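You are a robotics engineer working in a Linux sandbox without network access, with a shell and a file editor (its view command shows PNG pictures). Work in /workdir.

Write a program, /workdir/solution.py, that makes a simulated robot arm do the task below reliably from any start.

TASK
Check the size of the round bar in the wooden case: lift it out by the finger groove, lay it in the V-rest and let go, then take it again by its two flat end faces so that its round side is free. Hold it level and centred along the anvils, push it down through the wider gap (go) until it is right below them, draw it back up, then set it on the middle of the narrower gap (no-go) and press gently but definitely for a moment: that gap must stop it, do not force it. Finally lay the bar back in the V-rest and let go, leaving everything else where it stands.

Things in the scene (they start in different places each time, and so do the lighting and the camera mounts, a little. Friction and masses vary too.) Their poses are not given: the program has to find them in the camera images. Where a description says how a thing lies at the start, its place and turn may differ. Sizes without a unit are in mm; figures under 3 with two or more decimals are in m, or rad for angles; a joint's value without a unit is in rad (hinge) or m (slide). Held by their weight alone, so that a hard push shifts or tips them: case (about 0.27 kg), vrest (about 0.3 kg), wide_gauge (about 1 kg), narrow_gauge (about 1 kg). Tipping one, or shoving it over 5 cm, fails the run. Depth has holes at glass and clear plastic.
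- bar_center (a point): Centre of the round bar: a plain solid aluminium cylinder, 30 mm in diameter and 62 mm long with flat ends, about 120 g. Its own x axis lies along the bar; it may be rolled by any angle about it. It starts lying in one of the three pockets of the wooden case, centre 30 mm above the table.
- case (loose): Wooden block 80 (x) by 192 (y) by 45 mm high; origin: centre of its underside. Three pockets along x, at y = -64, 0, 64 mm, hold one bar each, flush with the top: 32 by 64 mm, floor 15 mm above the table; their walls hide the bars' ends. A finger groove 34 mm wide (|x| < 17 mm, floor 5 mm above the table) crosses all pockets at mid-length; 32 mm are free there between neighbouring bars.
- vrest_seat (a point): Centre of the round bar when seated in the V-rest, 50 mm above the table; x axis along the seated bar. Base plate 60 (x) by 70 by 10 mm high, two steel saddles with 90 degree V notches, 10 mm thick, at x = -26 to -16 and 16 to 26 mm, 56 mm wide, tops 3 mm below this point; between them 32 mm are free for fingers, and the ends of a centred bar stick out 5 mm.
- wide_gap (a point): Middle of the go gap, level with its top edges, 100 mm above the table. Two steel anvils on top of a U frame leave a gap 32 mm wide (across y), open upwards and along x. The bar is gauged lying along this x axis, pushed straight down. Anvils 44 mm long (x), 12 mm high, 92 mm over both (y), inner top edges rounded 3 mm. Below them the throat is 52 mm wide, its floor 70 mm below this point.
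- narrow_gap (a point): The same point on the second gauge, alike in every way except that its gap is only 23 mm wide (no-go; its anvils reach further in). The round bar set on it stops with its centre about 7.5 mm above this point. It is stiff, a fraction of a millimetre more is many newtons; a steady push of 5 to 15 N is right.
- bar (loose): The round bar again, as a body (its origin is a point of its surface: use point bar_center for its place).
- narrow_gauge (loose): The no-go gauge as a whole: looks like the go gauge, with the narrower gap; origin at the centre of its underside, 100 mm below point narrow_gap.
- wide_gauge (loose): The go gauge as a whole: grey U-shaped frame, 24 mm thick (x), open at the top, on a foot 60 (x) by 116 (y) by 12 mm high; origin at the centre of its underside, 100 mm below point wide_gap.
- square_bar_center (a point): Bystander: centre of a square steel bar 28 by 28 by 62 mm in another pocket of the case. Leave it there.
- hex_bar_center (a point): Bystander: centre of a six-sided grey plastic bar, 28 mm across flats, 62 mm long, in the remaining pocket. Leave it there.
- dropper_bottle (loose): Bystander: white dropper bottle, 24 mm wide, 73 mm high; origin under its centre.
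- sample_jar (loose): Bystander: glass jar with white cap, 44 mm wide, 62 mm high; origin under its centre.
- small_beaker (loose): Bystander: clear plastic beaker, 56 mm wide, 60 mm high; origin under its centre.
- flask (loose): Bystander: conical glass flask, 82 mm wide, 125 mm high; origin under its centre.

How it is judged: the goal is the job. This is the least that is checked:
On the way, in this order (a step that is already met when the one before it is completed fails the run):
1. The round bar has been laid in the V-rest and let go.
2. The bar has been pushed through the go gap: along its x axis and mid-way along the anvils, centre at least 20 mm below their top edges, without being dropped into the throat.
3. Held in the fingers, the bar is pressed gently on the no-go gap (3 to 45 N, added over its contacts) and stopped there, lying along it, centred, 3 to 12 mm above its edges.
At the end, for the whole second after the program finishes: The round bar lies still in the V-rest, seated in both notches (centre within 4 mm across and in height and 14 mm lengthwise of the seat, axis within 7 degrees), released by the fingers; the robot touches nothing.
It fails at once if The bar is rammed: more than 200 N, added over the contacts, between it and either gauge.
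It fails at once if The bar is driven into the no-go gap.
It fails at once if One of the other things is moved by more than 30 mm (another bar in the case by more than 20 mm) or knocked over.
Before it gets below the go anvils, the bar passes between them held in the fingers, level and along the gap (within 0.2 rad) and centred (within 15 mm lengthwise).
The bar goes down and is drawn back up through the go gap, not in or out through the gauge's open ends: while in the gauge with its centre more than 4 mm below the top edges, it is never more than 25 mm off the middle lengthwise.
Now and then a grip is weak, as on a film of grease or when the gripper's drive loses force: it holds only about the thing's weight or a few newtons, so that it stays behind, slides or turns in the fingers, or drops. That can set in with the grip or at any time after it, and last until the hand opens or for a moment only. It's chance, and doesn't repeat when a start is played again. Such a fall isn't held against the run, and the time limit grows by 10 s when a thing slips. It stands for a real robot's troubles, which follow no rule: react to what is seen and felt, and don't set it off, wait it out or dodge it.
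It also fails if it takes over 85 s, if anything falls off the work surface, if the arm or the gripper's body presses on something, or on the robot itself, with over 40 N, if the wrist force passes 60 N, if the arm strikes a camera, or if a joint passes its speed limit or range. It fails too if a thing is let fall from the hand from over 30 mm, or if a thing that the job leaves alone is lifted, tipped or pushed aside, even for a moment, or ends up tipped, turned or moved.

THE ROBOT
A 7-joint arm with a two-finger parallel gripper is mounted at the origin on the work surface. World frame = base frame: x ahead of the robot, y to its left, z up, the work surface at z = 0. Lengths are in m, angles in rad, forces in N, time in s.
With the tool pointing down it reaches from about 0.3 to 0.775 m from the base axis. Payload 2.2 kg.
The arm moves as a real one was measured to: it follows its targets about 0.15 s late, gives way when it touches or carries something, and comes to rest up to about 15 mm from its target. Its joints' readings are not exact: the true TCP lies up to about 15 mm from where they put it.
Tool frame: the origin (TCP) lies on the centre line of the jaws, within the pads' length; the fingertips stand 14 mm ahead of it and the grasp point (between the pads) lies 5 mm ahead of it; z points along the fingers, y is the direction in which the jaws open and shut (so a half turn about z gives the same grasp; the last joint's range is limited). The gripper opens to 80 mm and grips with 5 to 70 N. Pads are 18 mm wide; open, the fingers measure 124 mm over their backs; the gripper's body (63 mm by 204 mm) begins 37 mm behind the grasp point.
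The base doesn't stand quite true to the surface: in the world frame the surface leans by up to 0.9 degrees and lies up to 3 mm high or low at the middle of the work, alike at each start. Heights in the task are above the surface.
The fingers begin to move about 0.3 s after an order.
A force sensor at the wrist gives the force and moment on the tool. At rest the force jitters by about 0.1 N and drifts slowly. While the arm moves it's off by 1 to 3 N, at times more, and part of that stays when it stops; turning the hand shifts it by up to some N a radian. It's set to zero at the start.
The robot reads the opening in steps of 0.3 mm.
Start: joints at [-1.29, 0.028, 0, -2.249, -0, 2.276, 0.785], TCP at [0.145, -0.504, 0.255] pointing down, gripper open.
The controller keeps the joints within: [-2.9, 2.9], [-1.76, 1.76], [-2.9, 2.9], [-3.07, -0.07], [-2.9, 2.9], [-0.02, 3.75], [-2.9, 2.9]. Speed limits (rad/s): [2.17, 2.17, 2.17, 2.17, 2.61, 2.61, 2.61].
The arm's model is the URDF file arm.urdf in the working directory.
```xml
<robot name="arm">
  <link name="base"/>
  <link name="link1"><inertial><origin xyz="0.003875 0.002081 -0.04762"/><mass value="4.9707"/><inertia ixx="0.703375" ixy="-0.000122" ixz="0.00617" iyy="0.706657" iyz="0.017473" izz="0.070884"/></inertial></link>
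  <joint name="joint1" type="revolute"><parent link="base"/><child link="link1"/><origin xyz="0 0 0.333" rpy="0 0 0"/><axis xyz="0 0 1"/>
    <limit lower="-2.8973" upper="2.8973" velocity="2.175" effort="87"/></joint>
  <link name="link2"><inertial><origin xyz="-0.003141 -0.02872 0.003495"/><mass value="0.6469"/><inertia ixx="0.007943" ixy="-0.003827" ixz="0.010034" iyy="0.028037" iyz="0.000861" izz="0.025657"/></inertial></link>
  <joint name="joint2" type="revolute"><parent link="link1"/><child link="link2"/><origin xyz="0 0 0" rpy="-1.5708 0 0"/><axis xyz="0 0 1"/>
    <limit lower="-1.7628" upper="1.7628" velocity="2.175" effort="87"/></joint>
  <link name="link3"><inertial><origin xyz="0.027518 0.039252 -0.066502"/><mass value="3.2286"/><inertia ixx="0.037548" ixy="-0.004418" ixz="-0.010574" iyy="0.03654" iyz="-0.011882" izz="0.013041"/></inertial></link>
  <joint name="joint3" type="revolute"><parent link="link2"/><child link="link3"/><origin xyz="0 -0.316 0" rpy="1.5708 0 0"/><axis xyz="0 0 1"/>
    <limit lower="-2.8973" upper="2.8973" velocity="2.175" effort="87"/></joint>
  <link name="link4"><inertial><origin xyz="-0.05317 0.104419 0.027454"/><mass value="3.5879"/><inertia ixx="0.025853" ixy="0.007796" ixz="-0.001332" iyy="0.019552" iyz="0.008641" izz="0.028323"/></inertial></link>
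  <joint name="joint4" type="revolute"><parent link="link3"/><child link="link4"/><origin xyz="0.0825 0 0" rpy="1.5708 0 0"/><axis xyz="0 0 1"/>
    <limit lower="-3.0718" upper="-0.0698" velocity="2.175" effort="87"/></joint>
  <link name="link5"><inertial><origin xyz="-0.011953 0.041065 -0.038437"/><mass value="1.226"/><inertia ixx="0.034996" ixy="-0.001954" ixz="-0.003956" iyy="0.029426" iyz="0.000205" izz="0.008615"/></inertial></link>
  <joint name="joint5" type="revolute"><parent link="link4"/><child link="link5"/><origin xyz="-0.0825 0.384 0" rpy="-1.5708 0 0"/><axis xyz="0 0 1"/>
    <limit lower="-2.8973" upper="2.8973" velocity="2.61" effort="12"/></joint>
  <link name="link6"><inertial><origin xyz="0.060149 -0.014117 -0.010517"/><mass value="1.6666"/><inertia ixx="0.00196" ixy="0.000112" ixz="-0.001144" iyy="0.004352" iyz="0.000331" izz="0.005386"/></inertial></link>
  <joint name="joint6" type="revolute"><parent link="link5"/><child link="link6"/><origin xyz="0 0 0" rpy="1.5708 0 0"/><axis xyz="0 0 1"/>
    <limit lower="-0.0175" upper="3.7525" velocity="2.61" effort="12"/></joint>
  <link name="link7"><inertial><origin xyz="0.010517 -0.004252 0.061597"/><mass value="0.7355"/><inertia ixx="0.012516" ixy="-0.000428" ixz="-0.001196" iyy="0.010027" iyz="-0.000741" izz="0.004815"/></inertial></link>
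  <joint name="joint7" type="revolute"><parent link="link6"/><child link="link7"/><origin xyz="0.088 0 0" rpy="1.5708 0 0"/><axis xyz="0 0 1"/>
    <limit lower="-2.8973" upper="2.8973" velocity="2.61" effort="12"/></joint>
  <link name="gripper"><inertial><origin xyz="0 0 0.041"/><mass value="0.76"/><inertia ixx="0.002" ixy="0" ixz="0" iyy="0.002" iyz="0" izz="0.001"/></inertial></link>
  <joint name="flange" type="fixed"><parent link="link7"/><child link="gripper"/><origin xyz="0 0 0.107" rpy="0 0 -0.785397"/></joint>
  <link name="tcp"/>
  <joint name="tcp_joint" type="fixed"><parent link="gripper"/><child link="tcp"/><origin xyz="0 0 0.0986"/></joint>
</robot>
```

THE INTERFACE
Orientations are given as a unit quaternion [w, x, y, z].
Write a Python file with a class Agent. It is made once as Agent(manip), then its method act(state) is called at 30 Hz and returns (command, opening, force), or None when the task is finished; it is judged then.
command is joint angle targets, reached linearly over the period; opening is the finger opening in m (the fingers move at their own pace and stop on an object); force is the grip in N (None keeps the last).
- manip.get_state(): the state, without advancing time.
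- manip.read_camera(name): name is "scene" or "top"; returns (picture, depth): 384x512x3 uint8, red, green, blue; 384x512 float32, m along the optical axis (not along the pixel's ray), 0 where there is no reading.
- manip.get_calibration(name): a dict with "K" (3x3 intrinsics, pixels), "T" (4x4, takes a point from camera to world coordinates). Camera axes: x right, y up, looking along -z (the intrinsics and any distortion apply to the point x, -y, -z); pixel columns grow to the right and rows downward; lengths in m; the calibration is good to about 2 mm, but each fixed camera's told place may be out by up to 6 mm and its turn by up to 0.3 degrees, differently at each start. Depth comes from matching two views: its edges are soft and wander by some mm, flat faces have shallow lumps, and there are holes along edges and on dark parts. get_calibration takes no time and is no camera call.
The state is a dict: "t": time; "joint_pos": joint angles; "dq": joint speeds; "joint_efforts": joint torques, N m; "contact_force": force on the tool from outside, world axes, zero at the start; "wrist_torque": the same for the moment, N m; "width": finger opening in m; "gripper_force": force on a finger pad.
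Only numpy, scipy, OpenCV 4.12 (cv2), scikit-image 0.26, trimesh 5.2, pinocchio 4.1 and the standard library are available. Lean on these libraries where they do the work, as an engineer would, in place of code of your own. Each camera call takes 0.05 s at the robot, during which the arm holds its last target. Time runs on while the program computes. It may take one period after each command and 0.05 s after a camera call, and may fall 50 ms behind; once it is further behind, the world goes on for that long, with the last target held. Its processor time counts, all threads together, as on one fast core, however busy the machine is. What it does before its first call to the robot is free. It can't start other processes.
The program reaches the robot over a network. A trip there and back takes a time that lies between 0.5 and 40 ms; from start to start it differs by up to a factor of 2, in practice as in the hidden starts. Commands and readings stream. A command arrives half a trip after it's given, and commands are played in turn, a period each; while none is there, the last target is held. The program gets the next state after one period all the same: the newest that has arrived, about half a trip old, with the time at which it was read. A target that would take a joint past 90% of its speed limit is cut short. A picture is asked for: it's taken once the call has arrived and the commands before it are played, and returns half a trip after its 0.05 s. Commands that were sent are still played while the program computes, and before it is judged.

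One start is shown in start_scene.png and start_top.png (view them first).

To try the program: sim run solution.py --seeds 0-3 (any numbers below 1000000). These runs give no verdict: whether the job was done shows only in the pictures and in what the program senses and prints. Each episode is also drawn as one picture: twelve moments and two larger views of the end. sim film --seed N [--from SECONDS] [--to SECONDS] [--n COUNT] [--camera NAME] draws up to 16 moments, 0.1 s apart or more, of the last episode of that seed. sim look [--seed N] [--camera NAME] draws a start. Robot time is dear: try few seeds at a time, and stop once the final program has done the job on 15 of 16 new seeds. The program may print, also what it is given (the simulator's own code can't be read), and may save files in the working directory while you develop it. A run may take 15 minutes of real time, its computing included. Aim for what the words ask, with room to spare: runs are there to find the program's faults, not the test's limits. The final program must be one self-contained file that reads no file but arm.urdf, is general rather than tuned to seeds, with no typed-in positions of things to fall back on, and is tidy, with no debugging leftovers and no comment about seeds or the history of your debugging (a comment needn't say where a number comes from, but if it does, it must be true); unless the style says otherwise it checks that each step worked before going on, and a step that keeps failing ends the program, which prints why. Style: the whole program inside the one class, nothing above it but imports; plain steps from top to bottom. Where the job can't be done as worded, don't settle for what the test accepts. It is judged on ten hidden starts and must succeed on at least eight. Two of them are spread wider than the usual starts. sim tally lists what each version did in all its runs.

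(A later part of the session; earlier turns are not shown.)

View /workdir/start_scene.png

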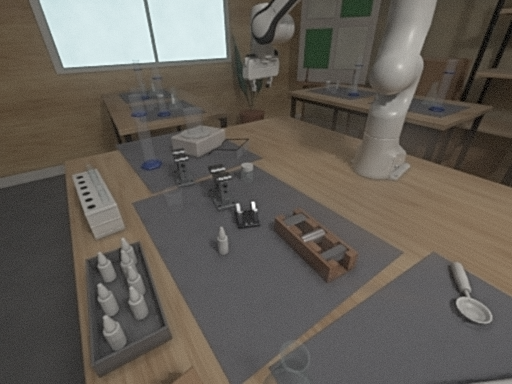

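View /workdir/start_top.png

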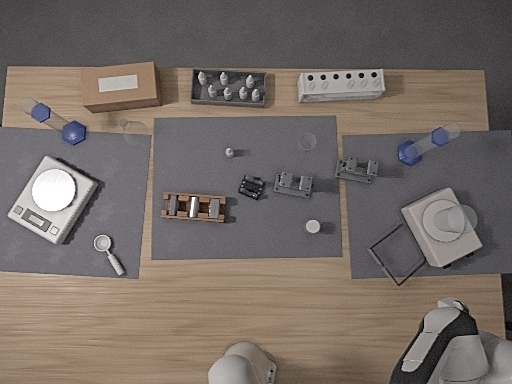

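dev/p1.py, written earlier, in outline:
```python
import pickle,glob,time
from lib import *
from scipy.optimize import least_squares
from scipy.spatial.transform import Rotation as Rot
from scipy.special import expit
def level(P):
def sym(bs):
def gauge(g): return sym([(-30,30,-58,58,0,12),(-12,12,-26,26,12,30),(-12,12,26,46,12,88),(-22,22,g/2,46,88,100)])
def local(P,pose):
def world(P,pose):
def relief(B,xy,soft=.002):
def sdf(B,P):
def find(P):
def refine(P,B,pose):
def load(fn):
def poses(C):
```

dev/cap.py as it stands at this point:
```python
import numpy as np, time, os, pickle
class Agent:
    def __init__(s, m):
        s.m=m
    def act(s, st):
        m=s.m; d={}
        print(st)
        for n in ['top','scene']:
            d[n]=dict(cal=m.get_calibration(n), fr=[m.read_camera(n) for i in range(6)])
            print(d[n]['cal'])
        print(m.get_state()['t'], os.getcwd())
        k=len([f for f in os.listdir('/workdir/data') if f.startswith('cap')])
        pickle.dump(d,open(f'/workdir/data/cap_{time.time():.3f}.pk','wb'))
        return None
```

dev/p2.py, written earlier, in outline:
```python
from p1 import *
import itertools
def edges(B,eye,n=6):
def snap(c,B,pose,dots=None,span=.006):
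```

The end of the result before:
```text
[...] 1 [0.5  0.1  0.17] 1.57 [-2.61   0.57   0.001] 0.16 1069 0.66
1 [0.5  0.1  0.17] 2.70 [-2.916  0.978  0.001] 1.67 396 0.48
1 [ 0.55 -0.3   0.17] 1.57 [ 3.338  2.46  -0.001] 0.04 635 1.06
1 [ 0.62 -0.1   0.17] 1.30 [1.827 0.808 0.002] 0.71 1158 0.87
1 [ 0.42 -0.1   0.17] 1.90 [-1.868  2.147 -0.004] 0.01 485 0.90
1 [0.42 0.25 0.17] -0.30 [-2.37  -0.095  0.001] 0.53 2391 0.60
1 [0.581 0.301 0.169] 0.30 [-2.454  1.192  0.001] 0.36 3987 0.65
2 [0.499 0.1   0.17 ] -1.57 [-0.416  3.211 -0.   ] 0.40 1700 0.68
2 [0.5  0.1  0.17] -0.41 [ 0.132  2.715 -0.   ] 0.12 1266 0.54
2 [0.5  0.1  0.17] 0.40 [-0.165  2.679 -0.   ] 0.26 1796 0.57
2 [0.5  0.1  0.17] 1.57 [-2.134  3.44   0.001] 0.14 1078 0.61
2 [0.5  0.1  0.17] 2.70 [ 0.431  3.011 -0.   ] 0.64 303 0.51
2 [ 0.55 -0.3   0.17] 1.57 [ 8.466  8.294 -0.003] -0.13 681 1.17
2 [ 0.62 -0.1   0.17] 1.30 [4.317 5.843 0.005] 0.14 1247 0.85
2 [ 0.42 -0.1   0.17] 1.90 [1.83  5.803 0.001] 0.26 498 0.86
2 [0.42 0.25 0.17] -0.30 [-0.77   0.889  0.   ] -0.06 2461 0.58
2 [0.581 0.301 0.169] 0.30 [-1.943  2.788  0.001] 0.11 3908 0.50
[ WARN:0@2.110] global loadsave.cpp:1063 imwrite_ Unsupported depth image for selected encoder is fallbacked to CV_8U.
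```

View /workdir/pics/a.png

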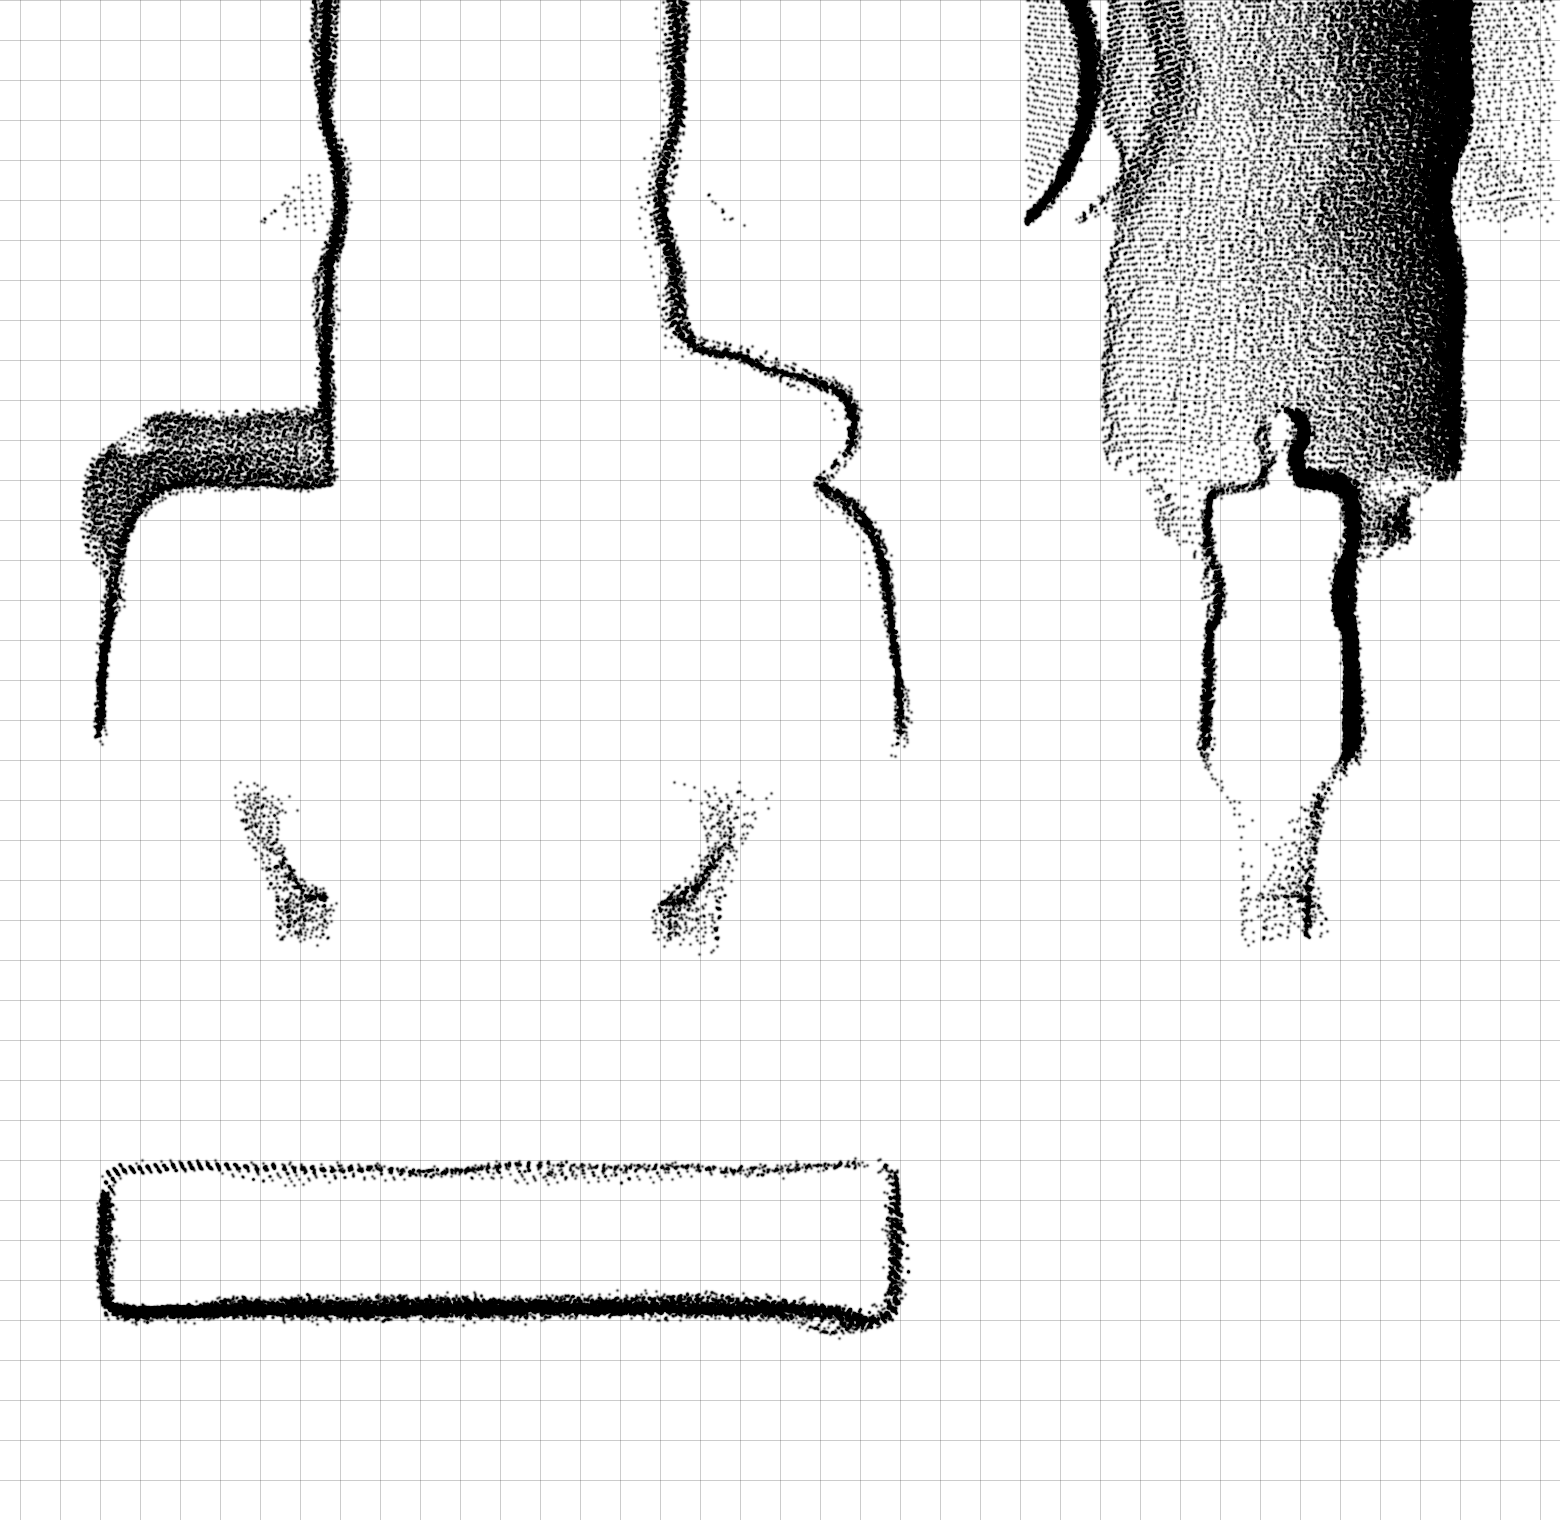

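```bash
cd /workdir; cat > dev/h2.py <<'E'
from p1 import *
S=pickle.load(open('data/S.pk','rb'))
def dist(P):
    x,y,z=P.T; r=.003
    u=abs(x)-.0176+r; v=abs(y)-.0989-.095*(z+.055)+r
    body=np.hypot(np.maximum(u,0),np.maximum(v,0))+np.minimum(np.maximum(u,v),0)-r
    return np.where(z>-.09,body,np.hypot(x,y)-.0442)
def mv(P,x): return (P-x[:3])@Rot.from_rotvec([0,0,x[3]]).as_matrix()
rows=[]
for i,s in enumerate(S):
    if i%10 not in (1,3,5,6,7) or i>=20: continue
    P=s['P']; k=((P[:,2]>-.068)&(P[:,2]<-.042))|((P[:,2]>-.15)&(P[:,2]<-.115)&(P[:,1]<.01)); Q=P[k]
    r=least_squares(lambda x:dist(mv(Q,np.r_[x[:2],0,x[2]])),np.zeros(3),loss='cauchy',f_scale=.002,x_scale=[1,1,10]); x=np.r_[r.x[:2],0,r.x[2]]
    M=s['M']; W=lambda p:proj((p+x[:3])@M[:3,:3].T+M[:3,3],s['cal']); c=np.round(W(np.array([0,0,-.06])))
    im=cv2.resize(cv2.getRectSubPix(s['im'][...,::-1].astype(np.uint8),(111,91),tuple(c)),None,fx=4,fy=4,interpolation=cv2.INTER_CUBIC)
    for sx in(.0176,):
        cv2.polylines(im,[((W(np.array([[sx,-.096,-.085],[sx,-.101,-.033],[sx,.101,-.033],[sx,.096,-.085]]))-c+[55.5,45.5])*4-.5).round().astype(np.int32)],False,(0,0,255),1)
    for sy in (.04,-.04):
        cv2.polylines(im,[((W(np.array([[.009,sy,.014],[.009,sy,-.004],[-.009,sy,-.004],[-.009,sy,.014]]))-c+[55.5,45.5])*4-.5).round().astype(np.int32)],True,(0,255,0),1)
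    v=np.full((364,480,3),255,np.uint8)
    for p in mv(Q,x): cv2.circle(v,(int(240+p[1]*2000),int(180+p[0]*2000)),1,(0,0,200) if p[2]>-.09 else (200,0,0),-1)
    cv2.circle(v,(240,180),88,(0,150,0));cv2.rectangle(v,(240-198,180-35),(240+198,180+35),(0,150,0))
    rows.append(np.hstack([im,v]))
cv2.imwrite('pics/a.png',np.hstack([np.vstack(rows[:5]),np.vstack(rows[5:])]))
E
python dev/h2.py
```

View /workdir/pics/a.png

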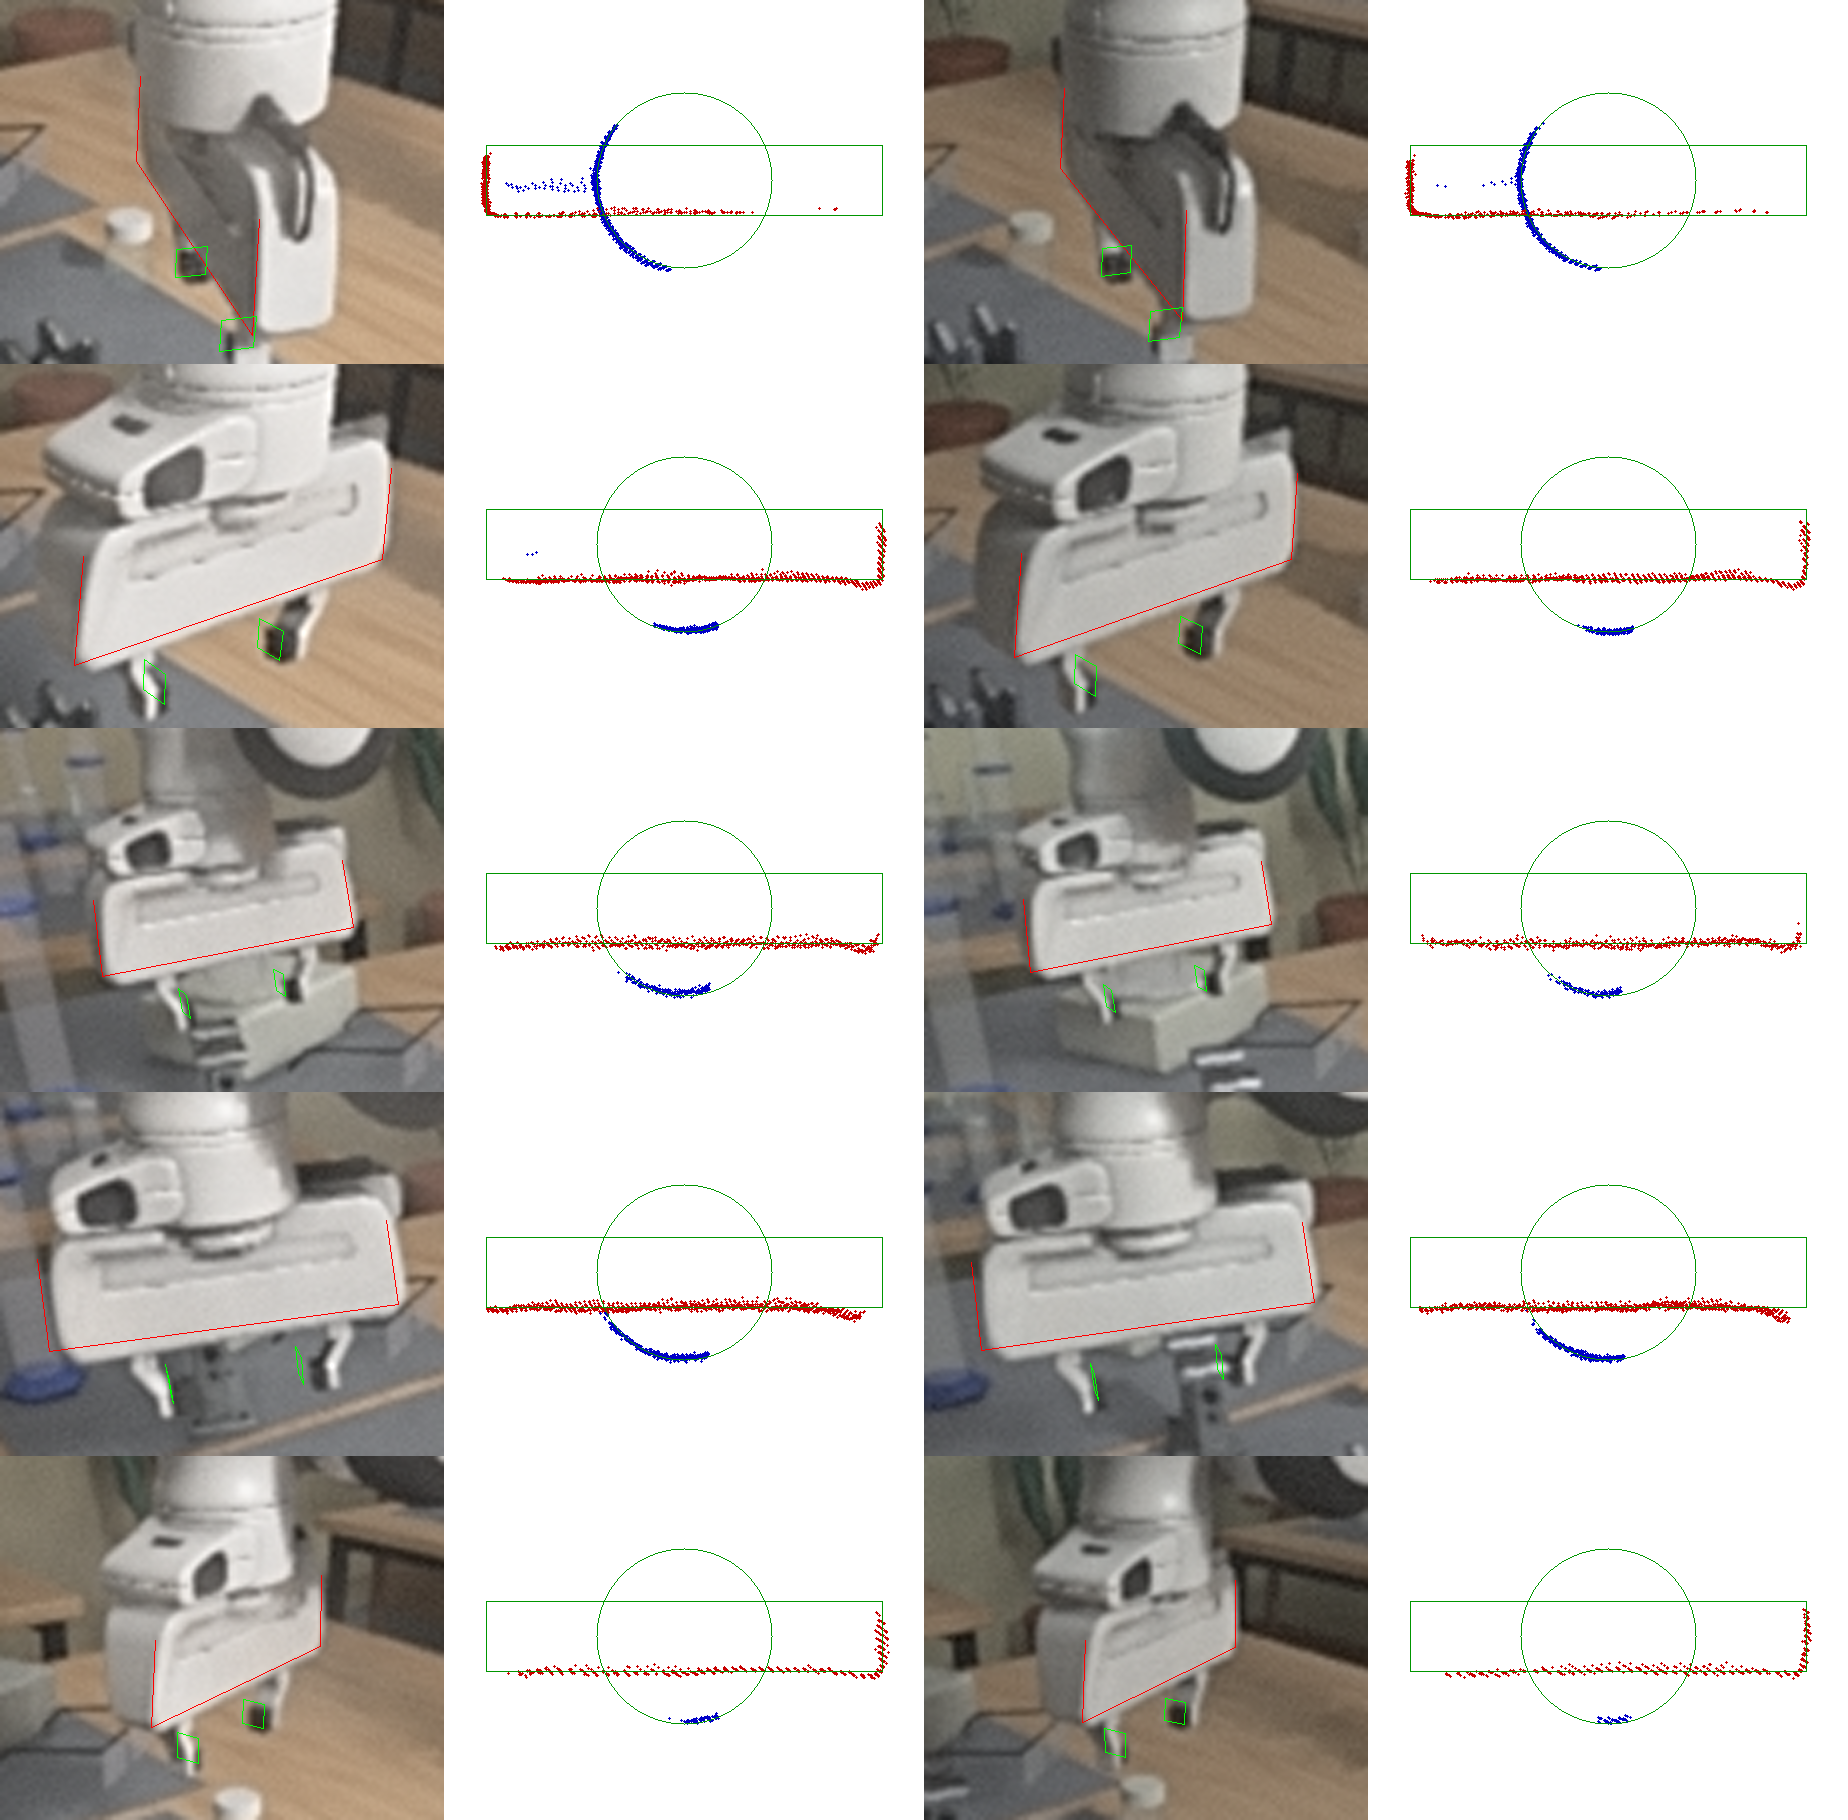

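```bash
cd /workdir; cat > dev/h3.py <<'E'
from p1 import *
import itertools
S=pickle.load(open('data/S.pk','rb'))
def dist(P):
    x,y,z=P.T; r=.003
    u=abs(x)-.0176+r; v=abs(y)-.0989+.095*(z-.055)+r
    body=np.hypot(np.maximum(u,0),np.maximum(v,0))+np.minimum(np.maximum(u,v),0)-r
    return np.where(z<.09,body,np.hypot(x,y)-.0442)
def loc(P,p):
    c,s=np.cos(p[3]),np.sin(p[3]); return (P-p[:3])@np.array([[c,-s,0],[s,c,0],[0,0,1]])
def wor(P,p):
    c,s=np.cos(p[3]),np.sin(p[3]); return P@np.array([[c,s,0],[-s,c,0],[0,0,1]])+p[:3]
out=[]
for i,s in enumerate(S):
    M=s['M']; c=s['cal']; P=s['P']@M[:3,:3].T+M[:3,3]; p0=np.r_[M[:3,3],np.arctan2(M[1,0],M[0,0])]; p=p0.copy()
    L=loc(P,p); k=((L[:,2]<.068)&(L[:,2]>.04)&(L[:,1]>-.2))|((L[:,2]<.15)&(L[:,2]>.122)&(L[:,1]>-.01)); Q=P[k]
    r=least_squares(lambda x:dist(loc(Q,p+[x[0],x[1],0,x[2]])),np.zeros(3),loss='cauchy',f_scale=.002,x_scale=[1,1,10]); p=p+np.insert(r.x,2,0); p1=p.copy()
    eye=loc(c['T'][:3,3],p); sx=np.sign(eye[0]); sy=np.sign(eye[1]); u=np.linspace(0,1,8)[:,None]; X=.0165
    def seg(a,b): return np.array(a)+u*(np.array(b)-a)
    A=[seg((sx*X,y,.033),(sx*X,y+.04,.033)) for y in(-.085,-.042,.002,.045)]
    corners=[(sx,-sy),(-sx,sy) if abs(eye[1])>.1 else (sx,sy)]
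    A+=[seg((a*X,b*.0998,.04),(a*X,b*.0968,.07)) for a,b in corners for _ in range(1)]
    if abs(eye[1])>.1: A+=[seg((-.012,sy*.099,.033),(.012,sy*.099,.033))]
    A=np.array(A); uv=proj(wor(A,p),c); tg=uv[:,-1]-uv[:,0]; nr=(tg[:,::-1]*[1,-1]/np.linalg.norm(tg,axis=1,keepdims=True))[:,None]
    im=s['im']; gx=cv2.Sobel(im,-1,1,0)/8; gy=cv2.Sobel(im,-1,0,1)/8
    ray=(p[:2]-c['T'][:2,3]); ray/=np.linalg.norm(ray); side=np.array([-ray[1],ray[0],0,0]); ray=np.r_[ray,0,0]
    Xs=np.array([p+a*side+[0,0,b,0] for a in np.arange(-.006,.0061,.0005) for b in np.arange(-.016,.0161,.0005)])
    W=np.array([proj(wor(A,x),c) for x in Xs],np.float32).reshape(len(Xs),-1,2)
    G=cv2.remap(gx,W,None,cv2.INTER_CUBIC).reshape(len(Xs),-1,8,3)*nr[...,:1]+cv2.remap(gy,W,None,cv2.INTER_CUBIC).reshape(len(Xs),-1,8,3)*nr[...,1:]
    p=Xs[np.log1p(np.linalg.norm(G.mean(2),axis=-1)/8).sum(1).argmax()]
    r=least_squares(lambda x:dist(loc(Q,p+x[0]*ray+[0,0,0,x[1]])),np.zeros(2),loss='cauchy',f_scale=.002,x_scale=[1,10]); p=p+r.x[0]*ray+[0,0,0,r.x[1]]
    un=[1e3,1e3,1e3,57.3]; print(s['si'],p0,(p1-p0)*un,(p-p0)*un); out.append((s['si'],s['q'],p1-p0,p-p0))
for si in range(3):
  for w in(2,3):
    A=[];b=[]
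    for o in out:
        if o[0]==si:
            J=pin.computeFrameJacobian(m,D,o[1],f,pin.LOCAL_WORLD_ALIGNED); A.append(np.c_[J[:3]*.005,np.eye(3)*.005]); b.append(o[w][:3])
    A=np.vstack(A)/.001;b=np.concatenate(b)/.001; x=np.linalg.solve(A.T@A+np.eye(10),A.T@b); print(si,w,(A@x-b).reshape(-1,3).std(0),x*5)
E
python dev/h3.py
cat > dev/cap.py <<'E'
import numpy as np, pickle
class Agent:
    def __init__(s, m): s.m=m
    def act(s, st):
        m=s.m; d={n:dict(cal=m.get_calibration(n), fr=[m.read_camera(n) for i in range(4)]) for n in ['top','scene']}
        pickle.dump(d,open(f'/workdir/data/cap_{d["top"]["cal"]["T"][0,3]:.5f}.pk','wb'))
E
sim run dev/cap.py --seeds 10-27 | tail -1
```

```text
0 [ 0.499  0.1    0.17  -1.571] [-6.828  1.082  0.    -0.855] [-11.868   2.283  -2.5    -1.084]
0 [ 0.5    0.1    0.17  -0.406] [-6.793  0.549  0.    -0.019] [-7.472  1.287 -5.    -0.708]
0 [0.5   0.1   0.17  0.396] [-7.753  0.778  0.    -0.42 ] [-9.073  3.026 -1.5   -0.493]
0 [0.5   0.1   0.17  1.566] [-7.236  1.149  0.    -0.32 ] [-9.066  1.39  -4.5   -0.368]
0 [0.5   0.1   0.17  2.696] [-8.287  1.493  0.    -2.064] [-6.395  0.586 -1.    -0.88 ]
0 [ 0.55  -0.3    0.17   1.573] [-2.044  2.159  0.    -0.378] [-7.915  2.109 -6.    -0.282]
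0 [ 0.62  -0.1    0.17   1.302] [-2.304  0.822  0.    -0.43 ] [-8.123  2.381 -6.5   -0.387]
0 [ 0.42  -0.1    0.17   1.897] [-8.227  1.383  0.     0.053] [-9.354  1.542 -4.5   -0.053]
0 [ 0.42   0.25   0.17  -0.298] [-8.065  0.956  0.    -0.602] [-7.726  0.008 -3.5   -0.339]
0 [0.581 0.301 0.169 0.298] [-7.622  1.571  0.    -0.292] [-7.393  1.125 -5.5   -0.262]
1 [ 0.499  0.1    0.17  -1.571] [-1.679  0.589  0.    -0.613] [-4.847  1.648 -4.5   -0.902]
1 [ 0.5    0.1    0.17  -0.406] [-2.191  0.738  0.    -0.169] [-1.403  0.113 -2.5    0.59 ]
1 [0.5   0.1   0.17  0.396] [-2.43   0.391  0.    -0.436] [-2.701  0.829 -7.    -0.463]
1 [0.5   0.1   0.17  1.566] [-2.627  0.625  0.    -0.179] [-3.805  0.856 -5.5   -0.2  ]
1 [0.5   0.1   0.17  2.696] [-2.889  0.997  0.    -1.584] [-1.008  0.055 -2.    -0.024]
1 [ 0.55  -0.3    0.17   1.573] [ 3.945  2.513  0.    -0.053] [-2.54   2.457 -5.     0.002]
1 [ 0.62  -0.1    0.17   1.302] [ 2.165  0.747  0.    -0.686] [-2.727  2.012 -6.    -0.666]
1 [ 0.42  -0.1    0.17   1.897] [-1.987  2.207  0.    -0.015] [-5.444  1.842 -4.    -0.238]
1 [ 0.42   0.25   0.17  -0.298] [-2.381 -0.113  0.    -0.516] [-2.076 -1.078 -5.5   -0.318]
1 [0.581 0.301 0.169 0.298] [-2.588  1.353  0.    -0.378] [-2.149  0.451 -8.    -0.327]
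2 [ 0.499  0.1    0.17  -1.571] [-0.29   3.286  0.    -0.404] [-2.908  4.127 -0.5   -0.602]
2 [ 0.5    0.1    0.17  -0.406] [ 0.214  2.727  0.    -0.05 ] [1.758 1.452 3.5   1.491]
2 [0.5   0.1   0.17  0.396] [-0.182  2.73   0.    -0.253] [-1.005  4.054 -2.    -0.306]
2 [0.5   0.1   0.17  1.566] [-2.066  3.483  0.    -0.13 ] [-2.051  3.499 -1.5   -0.135]
2 [0.5   0.1   0.17  2.696] [ 0.434  3.067  0.    -0.645] [-0.44   3.592 -0.5   -1.459]
2 [ 0.55  -0.3    0.17   1.573] [8.966 8.345 0.    0.128] [ 2.524  8.145 -1.     0.232]
2 [ 0.62  -0.1    0.17   1.302] [ 5.197  5.656  0.    -0.164] [-0.654  7.126 -2.    -0.117]
2 [ 0.42  -0.1    0.17   1.897] [ 1.685  5.816  0.    -0.277] [-0.232  5.734 -1.    -0.422]
2 [ 0.42   0.25   0.17  -0.298] [-0.841  0.901  0.     0.053] [-0.467 -0.595 -0.5    0.354]
2 [0.581 0.301 0.169 0.298] [-2.002  2.857  0.    -0.105] [-1.785  2.403 -2.    -0.084]
0 2 [1.449 0.646 0.016] [ 3.784 -1.328  4.097 -3.793  0.081  1.596 -0.    -4.947 -2.722  0.633]
0 3 [1.38  0.766 1.532] [-0.434  7.069  0.337 -2.773  0.016  1.034  0.    -6.338  1.853  0.746]
1 2 [1.159 0.738 0.02 ] [ 4.483 -1.253  4.205 -5.134  0.096  0.399 -0.     1.143 -3.226  1.304]
1 3 [1.249 0.55  1.556] [-0.737  6.369 -0.673 -4.6    0.738 -0.157 -0.     0.041  1.94   0.245]
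2 2 [1.141 0.786 0.133] [  7.699  -1.129   7.258 -10.338   0.704  -3.627   0.      6.885  -3.247   3.76 ]
2 3 [1.235 0.915 1.45 ] [ 2.977  3.285  2.61  -9.645  1.255 -5.534 -0.     5.49   1.671  5.272]
18 run
```

```bash
cd /workdir; cat > dev/h4.py <<'E'
from p1 import *
def dist(P):
    x,y,z=P.T; r=.003
    u=abs(x)-.0176+r; v=abs(y)-.0989+.095*(z-.055)+r
    body=np.hypot(np.maximum(u,0),np.maximum(v,0))+np.minimum(np.maximum(u,v),0)-r
    return np.where(z<.09,body,np.hypot(x,y)-.0442)
def loc(P,p):
    c,s=np.cos(p[3]),np.sin(p[3]); return (P-p[:3])@np.array([[c,-s,0],[s,c,0],[0,0,1]])
def wor(P,p):
    c,s=np.cos(p[3]),np.sin(p[3]); return P@np.array([[c,s,0],[-s,c,0],[0,0,1]])+p[:3]
for fn in sorted(glob.glob('data/hand*'))+sorted(glob.glob('data/rec*')):
    d=pickle.load(open(fn,'rb')); C=load(fn); c=C['scene']; print(fn)
    for s in d['shots'][1:]:
        try: im,dep=avg(s['scene'])
        except: continue
        M=np.linalg.inv(c['L'])@fk(s['st']['joint_pos']); P=cloud(dep,c).reshape(-1,3); p0=np.r_[M[:3,3],np.arctan2(M[1,0],M[0,0])]; p=p0.copy(); eye=c['T'][:3,3]
        P=P[(abs(P-p[:3]-[0,0,.08])<.14).all(1)]
        for tol in(.02,.006):
            L=loc(P,p); near=abs(dist(L))<tol; band=(L[:,2]<.068)&(L[:,2]>.042)&near
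            corner=(abs(L[:,1])>.08)&(abs(L[:,0])>.011)
            Q=P[(band&~corner if tol<.01 else band)|((L[:,2]<.15)&(L[:,2]>.122)&(L[:,1]>-.01)&near)]
            ray=(p[:2]-eye[:2]); rg=np.linalg.norm(ray); ray/=rg
            def mid(X):
                v=X[:,:2]-eye[:2]; a=(v@[-ray[1],ray[0]])/(v@ray)*rg; return (a.min()+a.max())/2
            rows=[P[near&(abs(L[:,2]-z)<.004)] for z in(.045,.053,.061)]
            seen=np.mean([mid(r) for r in rows]); cor=np.array([(a*.017,b*.0985,.053) for a in(1,-1) for b in(1,-1)])
            def res(x):
                q=p+np.insert(x,2,0); r=dist(loc(Q,q)); r=r/np.sqrt(1+(r/.002)**2)
                return np.r_[r/np.sqrt(len(r))*6,(mid(wor(cor,q))-seen)*1]
            r=least_squares(res,np.zeros(3),x_scale=[1,1,10]); p=p+np.insert(r.x,2,0)
        L=loc(P,p); k=(abs(abs(L[:,0])-.0176)<.004)&(abs(L[:,1])<.085)&(L[:,2]<.06)&(L[:,2]>.015); zb=2*np.mean(L[k,2])-.06
        k=(abs(L[:,0])<.014)&(abs(L[:,0])>.007)&(L[:,1]>.05)&(L[:,1]<.08)&(abs(L[:,2]-.099)<.012); zs=np.median(L[k,2])
        cap=''
        if 'top' in s:
            Mt=np.linalg.inv(c['L'])@fk(s['st']['joint_pos']); T=(cloud(avg(s['top'])[1],C['top']).reshape(-1,3)-Mt[:3,3])@Mt[:3,:3]; k=(np.hypot(T[:,0],T[:,1])<.03)&(T[:,2]<-.2); cap=(k.sum(),-np.percentile(T[k,2],[10,50,90])*1e3)
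        print(p0,(p-p0)*[1e3,1e3,1e3,57.3],'sil %.1f zb %.1f zs %.1f'%(r.fun[-1]*1e3,zb*1e3,zs*1e3),cap)
E
python dev/h4.py
```

```text
data/hand_0.36312.pk
[ 0.499  0.101  0.169 -1.571] [-6.601  1.762  0.    -0.889] sil 1.5 zb 31.1 zs 97.5 
[ 0.5    0.101  0.169 -0.406] [-6.898  1.617  0.    -0.711] sil -0.2 zb 33.5 zs 99.0 
[0.5   0.101 0.169 0.396] [-7.85   1.833  0.    -0.524] sil -0.4 zb 31.1 zs 101.1 
[0.5   0.101 0.169 1.566] [-6.924  1.556  0.    -0.631] sil -0.1 zb 30.9 zs 102.3 
[0.5   0.101 0.169 2.696] [-8.218  1.973  0.    -1.439] sil 1.7 zb 31.4 zs nan 
[ 0.55  -0.298  0.172  1.573] [-5.835  2.416  0.    -0.421] sil 0.2 zb 28.3 zs 99.6 
[ 0.62  -0.099  0.171  1.302] [-6.02   2.114  0.    -0.408] sil 1.3 zb 29.2 zs 100.0 
[ 0.42  -0.098  0.171  1.897] [-8.423  1.607  0.    -0.399] sil 0.5 zb 32.4 zs 102.7 
[ 0.42   0.251  0.168 -0.298] [-7.77   1.593  0.    -0.476] sil -1.2 zb 31.2 zs 99.7 
[0.581 0.302 0.166 0.298] [-7.693  2.574  0.    -0.261] sil -0.5 zb 30.2 zs 98.2 
data/hand_0.39823.pk
[ 0.5    0.1    0.17  -1.571] [-0.986  1.022  0.    -0.642] sil 2.1 zb 30.3 zs 97.0 
[ 0.501  0.101  0.17  -0.406] [-1.178  0.982  0.     0.16 ] sil -0.9 zb 31.5 zs 97.7 
[0.501 0.101 0.17  0.396] [-2.146  1.142  0.    -0.439] sil 0.1 zb 29.9 zs 99.4 
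[0.501 0.101 0.17  1.566] [-1.968  0.696  0.    -0.475] sil -0.3 zb 30.1 zs 100.9 
[0.501 0.101 0.17  2.696] [-2.464  1.185  0.    -0.921] sil 2.0 zb 29.5 zs nan 
[ 0.551 -0.299  0.171  1.573] [ 2.062  2.487  0.    -0.453] sil 0.1 zb 29.7 zs 101.0 
[ 0.621 -0.099  0.17   1.302] [ 0.338  1.338  0.    -0.729] sil 1.1 zb 29.7 zs 100.0 
[ 0.421 -0.099  0.171  1.897] [-1.104  2.363  0.    -0.164] sil -0.7 zb 30.7 zs 106.2 
[ 0.421  0.25   0.17  -0.298] [-1.617  0.464  0.    -0.532] sil -0.3 zb 29.5 zs 97.0 
[0.582 0.302 0.167 0.298] [-2.24   1.824  0.    -0.447] sil -0.5 zb 28.1 zs 97.0 
data/hand_0.40341.pk
[ 0.5    0.101  0.164 -1.571] [ 0.344  3.995  0.    -0.516] sil 2.7 zb 34.9 zs 100.4 
[ 0.501  0.101  0.164 -0.406] [ 0.908  3.641  0.    -0.215] sil 0.2 zb 36.7 zs 102.3 
[0.501 0.101 0.164 0.396] [-0.129  4.101  0.    -0.471] sil 0.5 zb 34.8 zs 103.2 
[0.501 0.101 0.164 1.566] [-1.792  3.854  0.    -0.439] sil -0.3 zb 34.0 zs 104.1 
[0.501 0.101 0.164 2.696] [-0.017  3.873  0.    -1.035] sil 1.6 zb 34.5 zs nan 
[ 0.551 -0.298  0.167  1.573] [3.346 8.165 0.    0.076] sil 0.2 zb 31.7 zs 102.1 
[ 0.621 -0.099  0.165  1.302] [ 2.662  6.704  0.    -0.147] sil 0.6 zb 33.4 zs 102.7 
[ 0.421 -0.098  0.167  1.897] [ 2.357  6.12   0.    -0.554] sil -0.0 zb 34.9 zs 103.1 
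[ 0.421  0.251  0.164 -0.298] [-0.037  1.842  0.     0.017] sil -0.3 zb 34.5 zs 101.8 
[0.582 0.302 0.161 0.298] [-1.742  4.08   0.    -0.169] sil -0.3 zb 33.4 zs 101.1 
data/rec_0.36626.pk
[ 0.497 -0.247  0.204 -1.547] [-1.722  1.665  0.    -1.317] sil -0.4 zb 25.9 zs 92.5 (np.int64(493), array([273.751, 268.719, 262.565]))
[ 0.549 -0.048  0.199 -1.548] [-1.065  1.542  0.    -0.636] sil 1.1 zb 26.2 zs 92.1 (np.int64(516), array([274.921, 270.332, 264.126]))
[ 0.451  0.001  0.201 -1.547] [-1.803  1.322  0.    -0.675] sil 2.9 zb 27.0 zs 92.1 (np.int64(606), array([275.477, 270.984, 262.072]))
[ 0.452  0.002  0.201 -0.016] [-2.215  1.034  0.     0.255] sil -1.0 zb 27.2 zs 101.3 (np.int64(602), array([275.498, 271.008, 262.987]))
[0.501 0.202 0.199 0.024] [-5.684 -0.936  0.    -0.159] sil -0.1 zb 27.3 zs 95.2 (np.int64(664), array([275.744, 271.731, 262.285]))
[0.6   0.203 0.198 0.286] [-5.471 -0.005  0.    -0.388] sil 0.2 zb 27.1 zs 95.3 (np.int64(603), array([274.401, 270.883, 262.087]))
[ 0.422  0.201  0.199 -0.678] [0.598 1.288 0.    1.096] sil -1.4 zb 29.7 zs 92.7 (np.int64(680), array([276.678, 271.658, 264.887]))
data/rec_0.38384.pk
[ 0.496 -0.247  0.195 -1.547] [-5.899  1.22   0.    -0.37 ] sil 0.4 zb 33.6 zs 102.3 (np.int64(672), array([282.029, 278.943, 274.608]))
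[ 0.548 -0.048  0.19  -1.548] [-6.189  0.393  0.    -1.112] sil 1.2 zb 32.8 zs 101.9 (np.int64(674), array([282.334, 280.084, 275.79 ]))
[ 0.45   0.001  0.192 -1.547] [-3.188  0.459  0.    -0.943] sil 2.1 zb 36.0 zs 100.4 (np.int64(723), array([284.927, 281.667, 277.654]))
[ 0.451  0.002  0.192 -0.016] [-5.151  0.484  0.    -0.231] sil -0.6 zb 36.3 zs 103.9 (np.int64(721), array([284.486, 281.817, 277.644]))
[0.5   0.202 0.19  0.024] [-8.287 -2.856  0.    -0.704] sil 0.9 zb 35.3 zs 104.1 (np.int64(689), array([284.145, 281.295, 277.5  ]))
[0.599 0.203 0.19  0.286] [-8.246 -1.71   0.    -0.69 ] sil 1.0 zb 34.1 zs 103.0 (np.int64(638), array([282.713, 280.069, 276.181]))
[ 0.421  0.201  0.189 -0.677] [-2.942  0.085  0.    -0.027] sil -0.5 zb 37.4 zs 102.5 (np.int64(679), array([285.065, 282.49 , 278.789]))
```

```bash
cd /workdir; cat > dev/p3.py <<'E'
from p1 import *
import io,contextlib
ALL=[]
for fn in sorted(glob.glob('data/cap*')):
    C=load(fn); O=poses(C); ALL.append((C,O))
pickle.dump(ALL,open('data/all.pk','wb'))
print({k:(np.min([o[k] for _,o in ALL],0),np.max([o[k] for _,o in ALL],0)) for k in O})
E
python dev/p3.py; cat > dev/p4.py <<'E'
from p2 import *
ALL=pickle.load(open('data/all.pk','rb')); T=[];V=[]
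for C,O in ALL:
    p=snap(C['top'],EDG['case'],O['case'],span=.004); T.append(np.hstack([ortho(C['top'],p,(.045,.1),.044,.0007)]))
    V.append(ortho(C['top'],O['vrest'],(.05,.05),.01,.0007))
g=lambda T,n:np.vstack([np.hstack(T[i:i+n]) for i in range(0,24,n)])
a=g(T,6);b=g(V,12);w=min(a.shape[1],b.shape[1]); cv2.imwrite('pics/a.png',np.vstack([a[:,:w],b[:,:w]]))
E
python dev/p4.py
```

View /workdir/pics/a.png

```text
case [0.11] next 0.43 | gauge [0.17, 0.2] next 0.43 | vrest [0.08] next 0.63 | 
[np.float64(1.07), np.float64(0.91)]
case [0.08] next 0.43 | gauge [0.14, 0.2] next 0.45 | vrest [0.09] next 0.57 | 
[np.float64(1.22), np.float64(0.99)]
case [0.1] next 0.41 | gauge [0.13, 0.22] next 0.45 | vrest [0.11] next 0.59 | 
[np.float64(1.18), np.float64(0.93)]
case [0.1] next 0.37 | gauge [0.2, 0.2] next 0.42 | vrest [0.1] next 0.57 | 
[np.float64(1.09), np.float64(0.82)]
case [0.09] next 0.39 | gauge [0.17, 0.22] next 0.44 | vrest [0.14] next 0.56 | 
[np.float64(0.84), np.float64(1.13)]
case [0.07] next 0.44 | gauge [0.16, 0.19] next 0.43 | vrest [0.09] next 0.60 | 
[np.float64(1.07), np.float64(0.97)]
case [0.09] next 0.40 | gauge [0.18, 0.19] next 0.40 | vrest [0.08] next 0.59 | 
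[np.float64(1.11), np.float64(0.9)]
case [0.07] next 0.37 | gauge [0.15, 0.15] next 0.42 | vrest [0.12] next 0.58 | 
[np.float64(0.81), np.float64(1.09)]
case [0.07] next 0.41 | gauge [0.18, 0.2] next 0.40 | vrest [0.07] next 0.61 | 
[np.float64(1.2), np.float64(0.92)]
case [0.07] next 0.37 | gauge [0.17, 0.2] next 0.41 | vrest [0.16] next 0.59 | 
[np.float64(1.11), np.float64(0.92)]
case [0.08] next 0.38 | gauge [0.11, 0.23] next 0.43 | vrest [0.08] next 0.57 | 
[np.float64(0.74), np.float64(1.08)]
case [0.09] next 0.45 | gauge [0.15, 0.16] next 0.46 | vrest [0.08] next 0.59 | 
[np.float64(0.8), np.float64(1.07)]
case [0.09] next 0.39 | gauge [0.15, 0.22] next 0.45 | vrest [0.08] next 0.56 | 
[np.float64(1.08), np.float64(0.93)]
case [0.09] next 0.42 | gauge [0.15, 0.17] next 0.43 | vrest [0.1] next 0.62 | 
[np.float64(1.07), np.float64(0.86)]
case [0.09] next 0.37 | gauge [0.15, 0.16] next 0.43 | vrest [0.09] next 0.61 | 
[np.float64(0.84), np.float64(1.05)]
case [0.09] next 0.35 | gauge [0.1, 0.14] next 0.44 | vrest [0.09] next 0.61 | 
[np.float64(0.66), np.float64(1.22)]
case [0.07] next 0.36 | gauge [0.13, 0.2] next 0.42 | vrest [0.11] next 0.61 | 
[np.float64(0.82), np.float64(1.03)]
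case [0.08] next 0.37 | gauge [0.18, 0.26] next 0.44 | vrest [0.09] next 0.56 | 
[np.float64(1.06), np.float64(0.94)]
case [0.09] next 0.38 | gauge [0.17, 0.22] next 0.42 | vrest [0.1] next 0.59 | 
[np.float64(1.24), np.float64(0.88)]
case [0.08] next 0.37 | gauge [0.17, 0.18] next 0.43 | vrest [0.07] next 0.60 | 
[np.float64(1.05), np.float64(0.84)]
case [0.09] next 0.37 | gauge [0.19, 0.22] next 0.42 | vrest [0.08] next 0.60 | 
[np.float64(0.78), np.float64(1.09)]
case [0.08] next 0.37 | gauge [0.12, 0.19] next 0.43 | vrest [0.1] next 0.62 | 
[np.float64(0.64), np.float64(1.07)]
case [0.09] next 0.44 | gauge [0.14, 0.2] next 0.42 | vrest [0.14] next 0.57 | 
[np.float64(1.35), np.float64(0.94)]
case [0.07] next 0.36 | gauge [0.11, 0.19] next 0.43 | vrest [0.07] next 0.52 | 
[np.float64(0.63), np.float64(1.02)]
{'case': (array([ 0.38 ,  0.175, -0.599]), array([0.643, 0.341, 0.489])), 'vrest': (array([ 0.42 , -0.14 , -0.353]), array([0.588, 0.123, 0.391])), 'wide': (array([ 0.437, -0.38 , -0.306]), array([0.698, 0.076, 0.356])), 'narrow': (array([ 0.428, -0.401, -0.419]), array([0.722, 0.144, 0.41 ]))}
```

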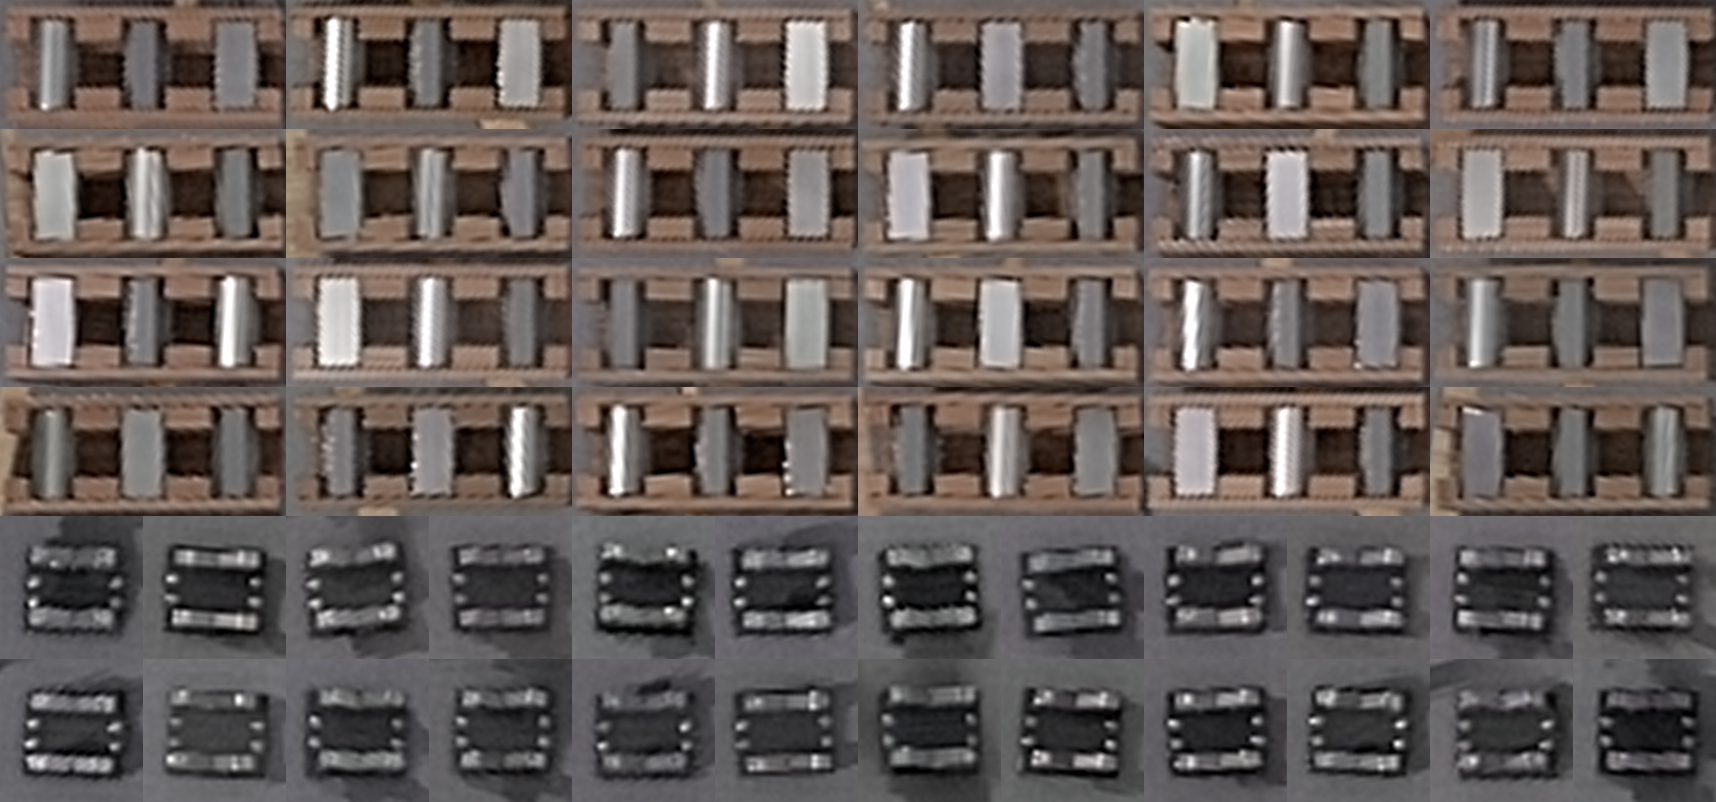

